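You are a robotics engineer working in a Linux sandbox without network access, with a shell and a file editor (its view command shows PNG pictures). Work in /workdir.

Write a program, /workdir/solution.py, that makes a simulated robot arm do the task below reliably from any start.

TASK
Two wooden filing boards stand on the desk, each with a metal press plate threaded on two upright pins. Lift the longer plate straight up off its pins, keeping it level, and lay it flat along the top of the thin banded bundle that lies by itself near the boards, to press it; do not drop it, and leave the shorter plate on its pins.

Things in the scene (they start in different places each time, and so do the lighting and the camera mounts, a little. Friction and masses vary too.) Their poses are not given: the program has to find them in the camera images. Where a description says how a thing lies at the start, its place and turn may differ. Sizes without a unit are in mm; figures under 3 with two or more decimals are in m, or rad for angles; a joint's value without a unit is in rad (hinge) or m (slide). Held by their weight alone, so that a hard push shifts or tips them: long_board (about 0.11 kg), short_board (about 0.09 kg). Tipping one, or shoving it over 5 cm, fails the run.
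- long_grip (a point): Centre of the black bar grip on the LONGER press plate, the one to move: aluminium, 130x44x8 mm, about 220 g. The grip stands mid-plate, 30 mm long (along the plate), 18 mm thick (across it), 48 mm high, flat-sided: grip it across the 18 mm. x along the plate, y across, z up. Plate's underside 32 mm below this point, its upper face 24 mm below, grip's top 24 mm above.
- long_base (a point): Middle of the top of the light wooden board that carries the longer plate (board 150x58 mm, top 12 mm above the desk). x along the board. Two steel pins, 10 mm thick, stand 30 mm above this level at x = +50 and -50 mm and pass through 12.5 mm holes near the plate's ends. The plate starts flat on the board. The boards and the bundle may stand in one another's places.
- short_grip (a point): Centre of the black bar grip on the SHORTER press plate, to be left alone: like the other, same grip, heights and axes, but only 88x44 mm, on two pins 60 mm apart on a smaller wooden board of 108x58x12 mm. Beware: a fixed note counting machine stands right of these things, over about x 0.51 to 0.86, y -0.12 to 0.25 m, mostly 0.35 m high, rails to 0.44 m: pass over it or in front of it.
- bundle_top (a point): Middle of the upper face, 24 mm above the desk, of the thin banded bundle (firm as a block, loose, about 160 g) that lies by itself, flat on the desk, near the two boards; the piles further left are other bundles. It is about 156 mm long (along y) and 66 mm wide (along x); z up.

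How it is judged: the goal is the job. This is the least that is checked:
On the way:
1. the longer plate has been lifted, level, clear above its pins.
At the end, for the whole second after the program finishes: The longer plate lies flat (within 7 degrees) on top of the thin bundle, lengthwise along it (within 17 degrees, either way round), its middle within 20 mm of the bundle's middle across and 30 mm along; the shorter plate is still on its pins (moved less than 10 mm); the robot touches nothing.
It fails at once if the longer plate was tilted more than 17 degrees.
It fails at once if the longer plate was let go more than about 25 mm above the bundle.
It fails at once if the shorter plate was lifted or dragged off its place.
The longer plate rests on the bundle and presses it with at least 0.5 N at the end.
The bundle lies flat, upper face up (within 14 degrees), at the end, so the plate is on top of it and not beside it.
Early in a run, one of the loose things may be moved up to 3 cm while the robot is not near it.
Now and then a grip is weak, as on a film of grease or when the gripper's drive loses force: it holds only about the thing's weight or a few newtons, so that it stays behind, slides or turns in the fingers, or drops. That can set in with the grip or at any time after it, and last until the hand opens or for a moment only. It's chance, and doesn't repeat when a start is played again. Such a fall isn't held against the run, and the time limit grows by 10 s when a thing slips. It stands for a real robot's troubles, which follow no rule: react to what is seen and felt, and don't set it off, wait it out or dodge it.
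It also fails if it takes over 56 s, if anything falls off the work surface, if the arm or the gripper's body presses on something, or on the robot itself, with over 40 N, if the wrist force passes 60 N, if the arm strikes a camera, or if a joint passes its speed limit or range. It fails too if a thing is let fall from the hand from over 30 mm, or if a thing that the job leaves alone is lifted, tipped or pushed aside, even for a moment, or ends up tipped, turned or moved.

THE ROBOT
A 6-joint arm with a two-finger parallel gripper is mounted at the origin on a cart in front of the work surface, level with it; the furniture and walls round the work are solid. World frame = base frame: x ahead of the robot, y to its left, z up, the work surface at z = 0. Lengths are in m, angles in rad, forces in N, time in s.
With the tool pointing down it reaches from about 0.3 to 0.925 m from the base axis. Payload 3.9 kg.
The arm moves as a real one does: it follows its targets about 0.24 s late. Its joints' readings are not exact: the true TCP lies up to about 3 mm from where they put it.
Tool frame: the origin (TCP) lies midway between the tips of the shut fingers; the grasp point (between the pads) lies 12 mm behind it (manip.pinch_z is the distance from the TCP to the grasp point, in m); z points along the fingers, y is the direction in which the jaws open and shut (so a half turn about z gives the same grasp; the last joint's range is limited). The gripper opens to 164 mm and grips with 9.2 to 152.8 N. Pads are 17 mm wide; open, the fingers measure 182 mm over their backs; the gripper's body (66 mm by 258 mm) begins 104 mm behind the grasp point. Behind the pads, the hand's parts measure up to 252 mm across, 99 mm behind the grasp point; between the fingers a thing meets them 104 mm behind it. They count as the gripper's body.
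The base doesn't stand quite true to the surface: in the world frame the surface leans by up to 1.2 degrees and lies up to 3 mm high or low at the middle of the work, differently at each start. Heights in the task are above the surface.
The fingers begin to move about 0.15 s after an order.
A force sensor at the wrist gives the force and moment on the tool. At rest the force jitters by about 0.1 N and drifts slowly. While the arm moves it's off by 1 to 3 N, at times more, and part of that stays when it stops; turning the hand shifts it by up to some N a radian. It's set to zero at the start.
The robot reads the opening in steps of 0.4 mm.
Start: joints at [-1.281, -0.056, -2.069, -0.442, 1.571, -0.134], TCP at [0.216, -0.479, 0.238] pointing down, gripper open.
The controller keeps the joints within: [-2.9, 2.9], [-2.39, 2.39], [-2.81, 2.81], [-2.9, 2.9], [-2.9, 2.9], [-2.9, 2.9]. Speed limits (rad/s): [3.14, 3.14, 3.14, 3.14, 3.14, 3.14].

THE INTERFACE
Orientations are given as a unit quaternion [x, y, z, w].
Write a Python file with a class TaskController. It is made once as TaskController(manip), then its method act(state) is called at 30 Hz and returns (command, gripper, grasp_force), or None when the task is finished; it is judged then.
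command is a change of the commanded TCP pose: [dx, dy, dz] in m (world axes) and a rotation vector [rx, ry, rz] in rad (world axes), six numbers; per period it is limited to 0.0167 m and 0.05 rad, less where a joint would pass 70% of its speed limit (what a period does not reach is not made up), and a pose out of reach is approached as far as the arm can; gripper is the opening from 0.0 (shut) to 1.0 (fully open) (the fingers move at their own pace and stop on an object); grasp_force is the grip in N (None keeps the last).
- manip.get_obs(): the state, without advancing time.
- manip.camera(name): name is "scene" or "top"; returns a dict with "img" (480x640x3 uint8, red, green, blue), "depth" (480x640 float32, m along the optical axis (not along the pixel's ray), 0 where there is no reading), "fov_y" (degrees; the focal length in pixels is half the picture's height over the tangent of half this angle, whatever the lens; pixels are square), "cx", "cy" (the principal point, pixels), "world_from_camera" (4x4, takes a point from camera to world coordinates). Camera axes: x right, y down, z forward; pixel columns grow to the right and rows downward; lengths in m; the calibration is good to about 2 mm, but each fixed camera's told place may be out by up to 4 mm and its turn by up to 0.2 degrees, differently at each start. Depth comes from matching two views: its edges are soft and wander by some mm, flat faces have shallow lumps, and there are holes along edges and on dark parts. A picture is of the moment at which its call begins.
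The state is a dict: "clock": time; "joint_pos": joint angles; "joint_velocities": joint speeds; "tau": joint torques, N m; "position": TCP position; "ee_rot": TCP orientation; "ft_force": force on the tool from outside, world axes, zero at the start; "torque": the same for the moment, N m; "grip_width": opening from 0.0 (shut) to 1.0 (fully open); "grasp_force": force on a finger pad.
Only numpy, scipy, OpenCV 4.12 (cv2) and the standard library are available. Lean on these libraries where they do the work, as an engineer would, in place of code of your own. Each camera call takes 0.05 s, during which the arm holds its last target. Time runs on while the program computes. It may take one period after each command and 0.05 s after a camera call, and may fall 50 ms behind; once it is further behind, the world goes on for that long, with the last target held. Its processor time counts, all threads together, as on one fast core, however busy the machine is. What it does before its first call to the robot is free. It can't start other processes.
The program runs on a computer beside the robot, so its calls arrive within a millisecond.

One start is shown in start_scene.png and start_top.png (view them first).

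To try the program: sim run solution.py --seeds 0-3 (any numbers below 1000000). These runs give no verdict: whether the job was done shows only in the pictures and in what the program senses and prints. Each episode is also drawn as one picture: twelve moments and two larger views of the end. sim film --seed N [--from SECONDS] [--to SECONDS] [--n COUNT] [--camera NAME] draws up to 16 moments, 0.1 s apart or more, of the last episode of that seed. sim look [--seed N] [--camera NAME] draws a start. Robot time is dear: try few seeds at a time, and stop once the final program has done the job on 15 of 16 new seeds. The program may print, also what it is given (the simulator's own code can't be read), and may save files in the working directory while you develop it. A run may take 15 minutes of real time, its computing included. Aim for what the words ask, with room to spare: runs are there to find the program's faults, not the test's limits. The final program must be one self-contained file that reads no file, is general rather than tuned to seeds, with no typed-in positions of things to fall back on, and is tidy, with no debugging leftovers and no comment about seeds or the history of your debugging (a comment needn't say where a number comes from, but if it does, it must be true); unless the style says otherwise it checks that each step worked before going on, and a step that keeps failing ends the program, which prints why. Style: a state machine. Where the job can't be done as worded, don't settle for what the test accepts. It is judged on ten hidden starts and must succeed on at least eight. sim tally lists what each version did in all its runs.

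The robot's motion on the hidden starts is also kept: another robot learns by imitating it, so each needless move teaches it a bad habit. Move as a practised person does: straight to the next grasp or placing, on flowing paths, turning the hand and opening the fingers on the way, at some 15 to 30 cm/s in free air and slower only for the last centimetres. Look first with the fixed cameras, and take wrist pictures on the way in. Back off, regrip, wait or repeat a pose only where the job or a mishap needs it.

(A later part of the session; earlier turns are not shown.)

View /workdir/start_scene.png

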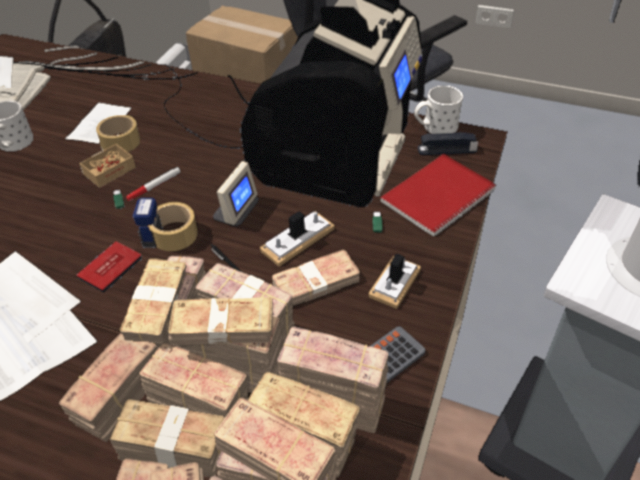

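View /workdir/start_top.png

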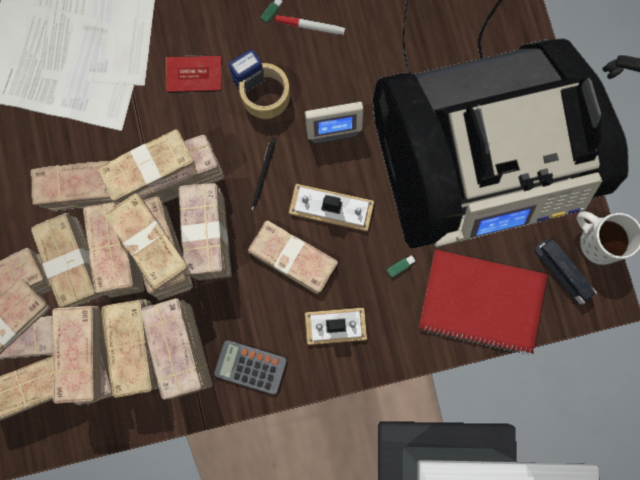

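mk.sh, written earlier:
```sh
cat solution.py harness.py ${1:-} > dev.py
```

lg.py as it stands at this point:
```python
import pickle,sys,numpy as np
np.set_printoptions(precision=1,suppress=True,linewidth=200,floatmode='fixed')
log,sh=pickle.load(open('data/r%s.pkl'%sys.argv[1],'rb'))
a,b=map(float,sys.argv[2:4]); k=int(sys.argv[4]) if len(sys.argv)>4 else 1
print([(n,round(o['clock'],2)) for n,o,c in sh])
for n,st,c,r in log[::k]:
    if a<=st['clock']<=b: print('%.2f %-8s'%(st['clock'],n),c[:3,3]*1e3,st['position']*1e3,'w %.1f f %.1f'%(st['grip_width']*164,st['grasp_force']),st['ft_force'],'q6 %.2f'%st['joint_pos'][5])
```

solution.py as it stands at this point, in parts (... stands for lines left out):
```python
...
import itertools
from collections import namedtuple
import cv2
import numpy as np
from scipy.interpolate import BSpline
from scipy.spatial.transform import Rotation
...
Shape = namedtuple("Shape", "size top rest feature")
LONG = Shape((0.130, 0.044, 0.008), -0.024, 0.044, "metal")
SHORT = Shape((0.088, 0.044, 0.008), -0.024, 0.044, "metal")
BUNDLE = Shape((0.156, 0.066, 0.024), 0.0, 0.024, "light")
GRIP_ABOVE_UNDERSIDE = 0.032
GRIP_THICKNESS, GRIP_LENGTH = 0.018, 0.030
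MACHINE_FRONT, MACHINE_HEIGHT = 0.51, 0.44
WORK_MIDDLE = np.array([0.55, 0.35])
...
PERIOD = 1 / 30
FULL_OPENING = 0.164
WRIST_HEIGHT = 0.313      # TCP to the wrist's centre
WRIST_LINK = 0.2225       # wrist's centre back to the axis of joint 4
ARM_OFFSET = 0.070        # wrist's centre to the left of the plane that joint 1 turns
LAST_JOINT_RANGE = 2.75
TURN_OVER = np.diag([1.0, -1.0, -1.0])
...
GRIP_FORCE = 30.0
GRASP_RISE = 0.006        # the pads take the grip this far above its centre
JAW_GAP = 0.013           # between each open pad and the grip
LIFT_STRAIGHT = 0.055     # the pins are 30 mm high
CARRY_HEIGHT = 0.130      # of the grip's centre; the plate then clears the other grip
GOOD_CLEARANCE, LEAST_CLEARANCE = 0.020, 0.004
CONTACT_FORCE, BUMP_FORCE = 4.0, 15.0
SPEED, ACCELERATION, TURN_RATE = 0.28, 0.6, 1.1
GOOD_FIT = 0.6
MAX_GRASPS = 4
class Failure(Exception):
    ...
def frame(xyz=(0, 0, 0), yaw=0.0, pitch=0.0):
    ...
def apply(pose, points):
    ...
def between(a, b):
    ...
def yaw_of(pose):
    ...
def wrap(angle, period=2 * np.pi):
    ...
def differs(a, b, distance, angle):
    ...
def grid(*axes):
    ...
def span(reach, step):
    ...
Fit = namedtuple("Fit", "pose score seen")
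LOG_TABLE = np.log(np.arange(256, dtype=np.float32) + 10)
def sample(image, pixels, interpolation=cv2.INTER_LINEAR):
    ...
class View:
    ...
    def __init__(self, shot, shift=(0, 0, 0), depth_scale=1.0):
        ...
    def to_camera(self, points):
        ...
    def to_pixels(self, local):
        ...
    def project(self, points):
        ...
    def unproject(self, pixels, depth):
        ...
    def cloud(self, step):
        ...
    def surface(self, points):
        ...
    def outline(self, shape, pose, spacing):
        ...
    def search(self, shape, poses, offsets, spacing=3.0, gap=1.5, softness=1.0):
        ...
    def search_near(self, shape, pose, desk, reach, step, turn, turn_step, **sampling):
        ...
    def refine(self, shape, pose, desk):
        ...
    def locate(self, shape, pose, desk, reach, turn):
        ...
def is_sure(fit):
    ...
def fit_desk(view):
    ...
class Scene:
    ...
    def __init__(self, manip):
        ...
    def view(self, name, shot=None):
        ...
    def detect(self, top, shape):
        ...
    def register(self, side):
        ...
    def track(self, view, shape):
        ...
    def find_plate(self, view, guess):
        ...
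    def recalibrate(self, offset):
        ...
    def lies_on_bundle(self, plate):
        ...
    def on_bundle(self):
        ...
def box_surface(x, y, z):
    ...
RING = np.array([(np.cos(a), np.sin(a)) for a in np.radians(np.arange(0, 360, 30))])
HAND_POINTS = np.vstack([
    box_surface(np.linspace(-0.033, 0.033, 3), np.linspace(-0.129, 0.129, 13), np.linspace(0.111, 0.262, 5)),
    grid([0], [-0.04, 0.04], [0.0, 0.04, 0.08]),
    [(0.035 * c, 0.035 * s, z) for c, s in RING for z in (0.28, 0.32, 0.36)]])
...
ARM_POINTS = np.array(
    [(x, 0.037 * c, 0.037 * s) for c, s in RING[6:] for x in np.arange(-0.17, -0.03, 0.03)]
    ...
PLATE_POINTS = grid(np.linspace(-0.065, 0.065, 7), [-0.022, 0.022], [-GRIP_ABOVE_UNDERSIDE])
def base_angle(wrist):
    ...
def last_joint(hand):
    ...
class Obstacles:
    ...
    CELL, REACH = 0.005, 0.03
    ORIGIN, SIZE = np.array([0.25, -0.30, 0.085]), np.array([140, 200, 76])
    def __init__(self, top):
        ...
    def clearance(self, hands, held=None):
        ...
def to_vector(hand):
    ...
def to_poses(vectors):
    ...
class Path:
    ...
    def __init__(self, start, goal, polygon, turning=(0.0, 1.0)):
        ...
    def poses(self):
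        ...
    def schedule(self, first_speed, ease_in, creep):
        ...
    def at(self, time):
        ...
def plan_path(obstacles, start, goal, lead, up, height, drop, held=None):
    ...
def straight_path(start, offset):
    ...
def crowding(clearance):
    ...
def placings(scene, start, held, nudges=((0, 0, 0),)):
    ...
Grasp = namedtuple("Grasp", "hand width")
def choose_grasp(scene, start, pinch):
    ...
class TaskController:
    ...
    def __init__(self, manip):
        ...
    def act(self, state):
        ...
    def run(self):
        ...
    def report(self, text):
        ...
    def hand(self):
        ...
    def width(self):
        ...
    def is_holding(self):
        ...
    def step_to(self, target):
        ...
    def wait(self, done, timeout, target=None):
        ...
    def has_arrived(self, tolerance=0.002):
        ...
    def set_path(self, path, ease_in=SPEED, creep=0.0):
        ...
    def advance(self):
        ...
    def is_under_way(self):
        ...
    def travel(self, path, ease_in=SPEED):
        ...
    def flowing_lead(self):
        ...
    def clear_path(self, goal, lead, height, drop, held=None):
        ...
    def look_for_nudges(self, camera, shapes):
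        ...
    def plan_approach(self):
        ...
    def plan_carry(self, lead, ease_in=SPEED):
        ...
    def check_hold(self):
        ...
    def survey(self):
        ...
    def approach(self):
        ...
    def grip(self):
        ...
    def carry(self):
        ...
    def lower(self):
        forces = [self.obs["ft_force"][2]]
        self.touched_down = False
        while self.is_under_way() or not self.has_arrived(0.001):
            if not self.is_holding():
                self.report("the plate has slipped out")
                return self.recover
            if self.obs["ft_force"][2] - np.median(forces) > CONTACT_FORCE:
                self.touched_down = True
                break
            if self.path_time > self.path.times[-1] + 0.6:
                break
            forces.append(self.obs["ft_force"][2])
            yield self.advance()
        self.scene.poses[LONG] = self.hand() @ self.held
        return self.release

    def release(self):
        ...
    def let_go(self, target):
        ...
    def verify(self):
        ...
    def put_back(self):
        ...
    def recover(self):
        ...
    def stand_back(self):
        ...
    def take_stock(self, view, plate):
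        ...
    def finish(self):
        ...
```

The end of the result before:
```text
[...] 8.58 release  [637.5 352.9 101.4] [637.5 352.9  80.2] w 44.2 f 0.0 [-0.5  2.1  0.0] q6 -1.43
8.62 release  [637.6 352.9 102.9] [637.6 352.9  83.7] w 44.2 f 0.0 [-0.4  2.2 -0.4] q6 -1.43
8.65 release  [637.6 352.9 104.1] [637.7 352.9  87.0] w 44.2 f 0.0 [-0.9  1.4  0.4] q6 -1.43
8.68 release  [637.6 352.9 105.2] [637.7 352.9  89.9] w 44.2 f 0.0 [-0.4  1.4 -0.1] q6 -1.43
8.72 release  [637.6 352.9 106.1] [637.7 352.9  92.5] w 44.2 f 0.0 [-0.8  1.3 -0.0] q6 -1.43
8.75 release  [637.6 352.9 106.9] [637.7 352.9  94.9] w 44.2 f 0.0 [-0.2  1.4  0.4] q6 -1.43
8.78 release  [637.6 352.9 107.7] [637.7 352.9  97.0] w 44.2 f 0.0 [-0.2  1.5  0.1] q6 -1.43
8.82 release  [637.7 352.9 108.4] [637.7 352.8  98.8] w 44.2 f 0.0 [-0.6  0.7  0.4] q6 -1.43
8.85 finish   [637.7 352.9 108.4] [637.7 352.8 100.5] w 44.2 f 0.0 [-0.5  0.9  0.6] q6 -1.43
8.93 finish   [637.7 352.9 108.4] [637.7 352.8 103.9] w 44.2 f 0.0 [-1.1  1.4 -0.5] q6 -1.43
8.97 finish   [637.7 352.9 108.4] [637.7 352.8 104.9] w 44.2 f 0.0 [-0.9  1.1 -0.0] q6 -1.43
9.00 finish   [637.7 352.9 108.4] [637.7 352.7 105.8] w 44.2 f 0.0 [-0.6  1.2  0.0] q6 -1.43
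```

```bash
cd /workdir; python3 - <<'E'
s=open('solution.py').read()
s=s.replace('''            if self.obs["ft_force"][2] - np.median(forces) > CONTACT_FORCE:
''','''            # The force is noisy while the arm is fast, so only a firm one counts higher up.
            gap = between(self.scene.on_bundle(), self.hand() @ self.held)[2, 3]
            if self.obs["ft_force"][2] - np.median(forces) > (CONTACT_FORCE if gap < 0.010 else 2 * CONTACT_FORCE):
''')
open('solution.py','w').write(s)
E
sh mk.sh; sim run dev.py --seeds 2-9 | grep -v drawn
```

```text
seed 2: ran (10.77 s, 0.17 s of it while the program computed)
  peaks (forces smoothed over 0.04 s; joint_speed as a share of its limit): {'wrist_N': 18.68, 'joint_speed': 0.33}
  printed:
       moved 0.156 [14.5 10.5  0.2] 0.7
    2.7 s: something has moved; changing course
       grasp w 0.018 [ 0.617  0.35   0.039  1.641 -0.014 -0.005] clr 0.030
       recal [-0.6 -0.  -0. ]
       inhand 0.90 0.88 [-0. -0. -4.] tilt 0
       inhand 0.87 0.87 [-0.  0. -4.] tilt 0
       touched True dz 1.6 clr 0.030
       onbundle [-3.3 -4.  -0. ] -0.7
    9.2 s: the plate lies on the bundle
       id 319148 survey@0.0 approach@0.0 grip@5.1 carry@5.5 lower@7.4 release@8.2 verify@9.2 finish@9.2
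seed 3: ran (10.12 s, 0.12 s of it while the program computed)
  peaks (forces smoothed over 0.04 s; joint_speed as a share of its limit): {'wrist_N': 11.33, 'joint_speed': 0.3}
  printed:
       moved 0.156 [21.  -8.   0.4] -0.0
    2.0 s: something has moved; changing course
       grasp w 0.018 [ 0.389  0.321  0.034  1.361 -0.004 -0.019] clr 0.030
       recal [ 0.6 -0.1  0. ]
       inhand 0.89 0.87 [-0. -0. -2.] tilt 0
       inhand 0.92 0.85 [-0.  0. -2.] tilt 0
       touched True dz 0.5 clr 0.026
       onbundle [ 0.  -3.5  0. ] -0.7
    8.6 s: the plate lies on the bundle
       id 312153 survey@0.0 approach@0.0 grip@4.4 carry@4.8 lower@6.7 release@7.5 verify@8.6 finish@8.6
seed 4: ran (10.57 s, 0.17 s of it while the program computed)
  peaks (forces smoothed over 0.04 s; joint_speed as a share of its limit): {'wrist_N': 18.01, 'joint_speed': 0.33}
  printed:
       moved 0.156 [17.5 -8.5 -0.3] -0.0
    2.7 s: something has moved; changing course
       grasp w 0.018 [0.608 0.368 0.038 1.117 0.006 0.013] clr 0.030
       recal [ 1.8 -0.9 -0. ]
       inhand 0.88 0.79 [-0. -0. -2.] tilt 0
       inhand 0.90 0.87 [-0.  0. -4.] tilt 0
       touched True dz 1.3 clr 0.030
       onbundle [-0.7 -0.3  0. ] 0.0
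    9.0 s: the plate lies on the bundle
       id 357246 survey@0.0 approach@0.0 grip@5.1 carry@5.5 lower@7.2 release@8.0 verify@9.0 finish@9.0
seed 5: ran (14.67 s, 0.17 s of it while the program computed)
  peaks (forces smoothed over 0.04 s; joint_speed as a share of its limit): {'wrist_N': 7.96, 'joint_speed': 0.31}
  printed:
       moved 0.156 [-28.   12.5   0.2] 0.7
    4.1 s: something has moved; changing course
       grasp w 0.018 [0.599 0.312 0.038 1.167 0.336 0.008] clr 0.022
       recal [-1.3  0.5  0. ]
       inhand 0.94 0.79 [-0.  0. -2.] tilt 0
       inhand 0.97 0.82 [  1.8   0.  -17.7] tilt 18
    7.6 s: the plate has shifted in the fingers
       touched True dz 2.5 clr 0.030
       onbundle [29.8  1.7  0. ] 1.3
    10.2 s: the plate is not seen on the bundle
       onbundle [-2.9 -0.5 -1.3] -0.1
    13.1 s: the plate lies on the bundle
       id 315592 survey@0.0 approach@0.0 grip@5.5 carry@5.9 lower@8.4 release@9.2 verify@10.2 recover@10.2 stand_back@10.4 finish@13.1
seed 6: ran (10.72 s, 0.12 s of it while the program computed)
  peaks (forces smoothed over 0.04 s; joint_speed as a share of its limit): {'wrist_N': 19.56, 'joint_speed': 0.28}
  printed:
       moved 0.156 [23.5 -2.5 -0.3] 0.7
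    3.0 s: something has moved; changing course
       grasp w 0.018 [ 0.511  0.353  0.042  1.536 -0.     0.014] clr 0.030
       recal [-1.5  0.1  0. ]
       inhand 0.88 0.83 [-0. -0. -2.] tilt 0
       inhand 0.82 0.85 [-0.3  0.  -4. ] tilt 3
       touched True dz 1.2 clr 0.030
       onbundle [ 0.9 -2.5  0. ] 0.0
    9.2 s: the plate lies on the bundle
       id 343526 survey@0.0 approach@0.0 grip@5.4 carry@5.8 lower@7.3 release@8.1 verify@9.2 finish@9.2
seed 7: ran (10.21 s, 0.14 s of it while the program computed)
  peaks (forces smoothed over 0.04 s; joint_speed as a share of its limit): {'wrist_N': 13.78, 'joint_speed': 0.29}
  printed:
       moved 0.156 [-14.5  -6.5  -0.2] 0.7
    3.2 s: something has moved; changing course
       grasp w 0.018 [ 0.51   0.362  0.041  1.199 -0.017 -0.004] clr 0.030
       recal [ 3.5 -1.4  0. ]
       inhand 0.88 0.81 [-0. -0. -2.] tilt 0
       inhand 0.92 0.89 [ 0. -0.  0.] tilt 0
       touched True dz 0.9 clr 0.030
       onbundle [-0.1 -3.   0. ] -0.6
    8.7 s: the plate lies on the bundle
       id 328627 survey@0.0 approach@0.0 grip@4.9 carry@5.3 lower@6.8 release@7.6 verify@8.7 finish@8.7
seed 8: ran (11.37 s, 0.14 s of it while the program computed)
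  peaks (forces smoothed over 0.04 s; joint_speed as a share of its limit): {'wrist_N': 25.5, 'joint_speed': 0.32}
  printed:
       moved 0.156 [15.5  3.  -0.1] 0.0
    3.4 s: something has moved; changing course
       grasp w 0.018 [0.59  0.32  0.039 1.815 0.001 0.005] clr 0.030
       recal [-0.5 -0.1  0. ]
       inhand 0.90 0.84 [-0. -0. -4.] tilt 0
       inhand 0.93 0.83 [0.3 0.  0. ] tilt 3
       touched True dz 2.0 clr 0.030
       onbundle [-0.1  0.5  0. ] 0.6
    9.8 s: the plate lies on the bundle
       id 323569 survey@0.0 approach@0.0 grip@5.7 carry@6.1 lower@8.0 release@8.7 verify@9.8 finish@9.8
seed 9: ran (11.11 s, 0.17 s of it while the program computed)
  peaks (forces smoothed over 0.04 s; joint_speed as a share of its limit): {'wrist_N': 11.18, 'joint_speed': 0.27}
  printed:
       moved 0.156 [18.5  7.5 -0.2] -0.0
    3.3 s: something has moved; changing course
       grasp w 0.018 [0.482 0.36  0.04  1.852 0.174 0.013] clr 0.030
       recal [-0.9 -0.3  0. ]
       inhand 0.92 0.88 [-0. -0. -4.] tilt 0
       inhand 0.87 0.90 [-0.  0. -2.] tilt 0
       touched True dz -0.0 clr 0.027
       onbundle [ 0.4 -1.4  0. ] -0.7
    9.5 s: the plate lies on the bundle
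       id 330003 survey@0.0 approach@0.0 grip@5.7 carry@6.1 lower@7.6 release@8.5 verify@9.5 finish@9.5
8 run
```

```bash
cd /workdir; sim film --seed 5 --from 6 --to 10.5 --n 16; cat > sh.py <<'E'
import pickle,sys,numpy as np,cv2
log,sh=pickle.load(open('data/r%s.pkl'%sys.argv[1],'rb'))
ims=[]
for n,o,c in sh[2:]:
    im=cv2.resize(c['img'][120:360,230:490,::-1],None,fx=2,fy=2,interpolation=cv2.INTER_CUBIC); cv2.putText(im,'%s %.2f'%(n,o['clock']),(5,20),0,.7,(0,255,0),2); ims.append(im)
while len(ims)%4: ims.append(ims[0]*0)
cv2.imwrite('pics/sh.png',np.vstack([np.hstack(ims[i:i+4]) for i in range(0,len(ims),4)]))
E
python3 sh.py 315592; python3 lg.py 315592 5.8 9.4 3
```

View /workdir/pics/sh.png

```text
picture: /workdir/pics/part_0_5.png
[('top', 0.0), ('scene', 0.05), ('top', 2.64), ('scene', 3.46), ('scene', 4.08), ('scene', 5.89), ('scene', 6.58), ('scene', 7.56), ('scene', 10.24), ('scene', 10.36), ('top', 13.14), ('scene', 13.32)]
5.83 grip     [599.1 311.9  38.0] [599.3 311.5  38.6] w 23.1 f 0.0 [ 0.5 -1.2  0.2] q6 -0.67
5.97 carry    [599.1 311.8  42.9] [599.3 311.5  38.6] w 17.9 f 30.0 [ 0.4 -1.1  0.9] q6 -0.67
6.08 carry    [599.1 311.7  50.2] [599.3 311.6  38.6] w 17.9 f 30.0 [ 1.6 -0.6 -0.0] q6 -0.67
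6.17 carry    [599.2 311.6  61.1] [597.9 310.9  40.1] w 17.9 f 30.0 [ 0.0 -1.5 -3.0] q6 -0.67
6.28 carry    [599.2 311.3  77.3] [598.1 310.9  46.4] w 17.9 f 30.0 [-0.2  0.0 -2.8] q6 -0.67
6.38 carry    [599.0 311.1  95.8] [598.6 311.2  56.6] w 17.9 f 30.0 [ 0.3 -0.3 -2.7] q6 -0.67
6.47 carry    [593.2 310.5 109.0] [598.9 311.3  70.5] w 17.9 f 30.0 [ 0.9 -1.3 -2.7] q6 -0.67
6.58 carry    [578.3 309.6 118.3] [598.5 311.2  86.2] w 17.9 f 30.0 [ 2.1 -1.5 -1.5] q6 -0.67
6.72 carry    [541.3 307.4 124.0] [592.3 310.8 106.4] w 17.9 f 30.0 [ 2.3 -1.2  1.2] q6 -0.68
6.83 carry    [514.5 305.9 124.1] [578.3 309.3 114.9] w 17.9 f 30.0 [ 2.3 -1.5 -2.4] q6 -0.70
6.92 carry    [490.6 304.6 124.1] [555.8 308.7 120.8] w 17.9 f 30.0 [ 0.5 -0.4 -1.9] q6 -0.75
7.03 carry    [468.0 303.4 124.1] [530.9 307.8 123.7] w 17.9 f 30.0 [ 2.3 -0.3 -1.6] q6 -0.81
7.12 carry    [445.3 302.1 124.1] [506.5 306.7 124.8] w 17.9 f 30.0 [-1.1 -1.6 -0.6] q6 -0.89
7.22 carry    [421.3 300.8 124.2] [482.9 305.5 125.2] w 17.9 f 30.0 [ 0.1 -1.1 -0.8] q6 -0.97
7.33 carry    [394.4 299.3 123.7] [459.6 304.2 125.4] w 17.9 f 30.0 [ 0.4 -0.5 -0.2] q6 -1.05
7.42 carry    [369.6 298.0 119.1] [435.5 302.9 125.5] w 17.9 f 30.0 [ 0.8 -2.2 -0.3] q6 -1.13
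7.53 carry    [352.9 297.2 109.3] [410.1 301.7 124.7] w 17.9 f 30.0 [-1.1 -1.4  0.0] q6 -1.20
7.67 carry    [340.8 296.8  98.4] [376.2 299.8 118.1] w 17.9 f 30.0 [-2.8 -0.8 -2.4] q6 -1.28
7.78 carry    [338.0 297.0 103.2] [361.4 298.7 111.7] w 17.9 f 30.0 [ 0.1 -0.5 -0.7] q6 -1.30
7.88 carry    [339.3 297.4 115.2] [349.7 297.6 105.8] w 17.9 f 30.0 [-0.7 -2.0 -2.9] q6 -1.29
7.97 carry    [340.7 297.8 127.4] [343.4 296.9 106.0] w 17.9 f 30.0 [ 0.4 -0.8 -2.6] q6 -1.27
8.07 carry    [341.8 298.2 132.3] [340.7 296.2 111.7] w 17.9 f 30.0 [ 0.5 -0.8 -2.1] q6 -1.24
8.18 carry    [342.2 298.5 123.7] [340.6 296.6 120.3] w 17.9 f 30.0 [ 0.2 -0.7 -1.0] q6 -1.20
8.28 carry    [342.3 298.8 109.2] [341.4 297.3 125.8] w 17.9 f 30.0 [0.5 0.0 0.2] q6 -1.17
8.38 carry    [342.3 299.0  95.5] [342.0 297.9 123.7] w 17.9 f 30.0 [ 0.7 -0.9 -0.8] q6 -1.14
8.47 lower    [342.3 299.1  86.3] [341.9 298.0 114.6] w 17.9 f 30.0 [-0.0 -0.4 -2.3] q6 -1.12
8.57 lower    [342.3 299.2  80.1] [342.6 299.2 104.4] w 17.9 f 30.0 [ 1.5  1.3 -1.7] q6 -1.10
8.68 lower    [342.3 299.3  76.1] [342.6 299.3  94.5] w 17.9 f 30.0 [ 0.9 -0.1 -2.5] q6 -1.10
8.78 lower    [342.3 299.3  73.3] [342.6 299.2  86.5] w 17.9 f 30.0 [ 1.3 -0.2 -1.8] q6 -1.09
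8.88 lower    [342.3 299.3  71.2] [342.5 299.1  80.8] w 17.9 f 30.0 [ 0.7 -0.4 -1.2] q6 -1.09
8.97 lower    [342.2 299.4  69.4] [342.5 299.0  76.7] w 17.9 f 30.0 [ 0.3 -0.7 -1.6] q6 -1.09
9.07 lower    [342.2 299.4  67.5] [342.5 299.0  73.7] w 17.9 f 30.0 [ 0.3 -0.4 -1.4] q6 -1.09
9.18 release  [342.7 299.0  71.6] [342.7 299.0  71.6] w 17.9 f 30.0 [-0.7 -2.0  5.6] q6 -1.09
9.28 release  [342.7 299.0  71.6] [343.7 299.2  70.8] w 17.9 f 30.0 [ 0.6 -3.1  8.1] q6 -1.09
9.38 release  [342.7 299.0  71.6] [343.3 299.2  70.7] w 21.1 f 0.0 [ 0.2 -0.1  0.1] q6 -1.09
```

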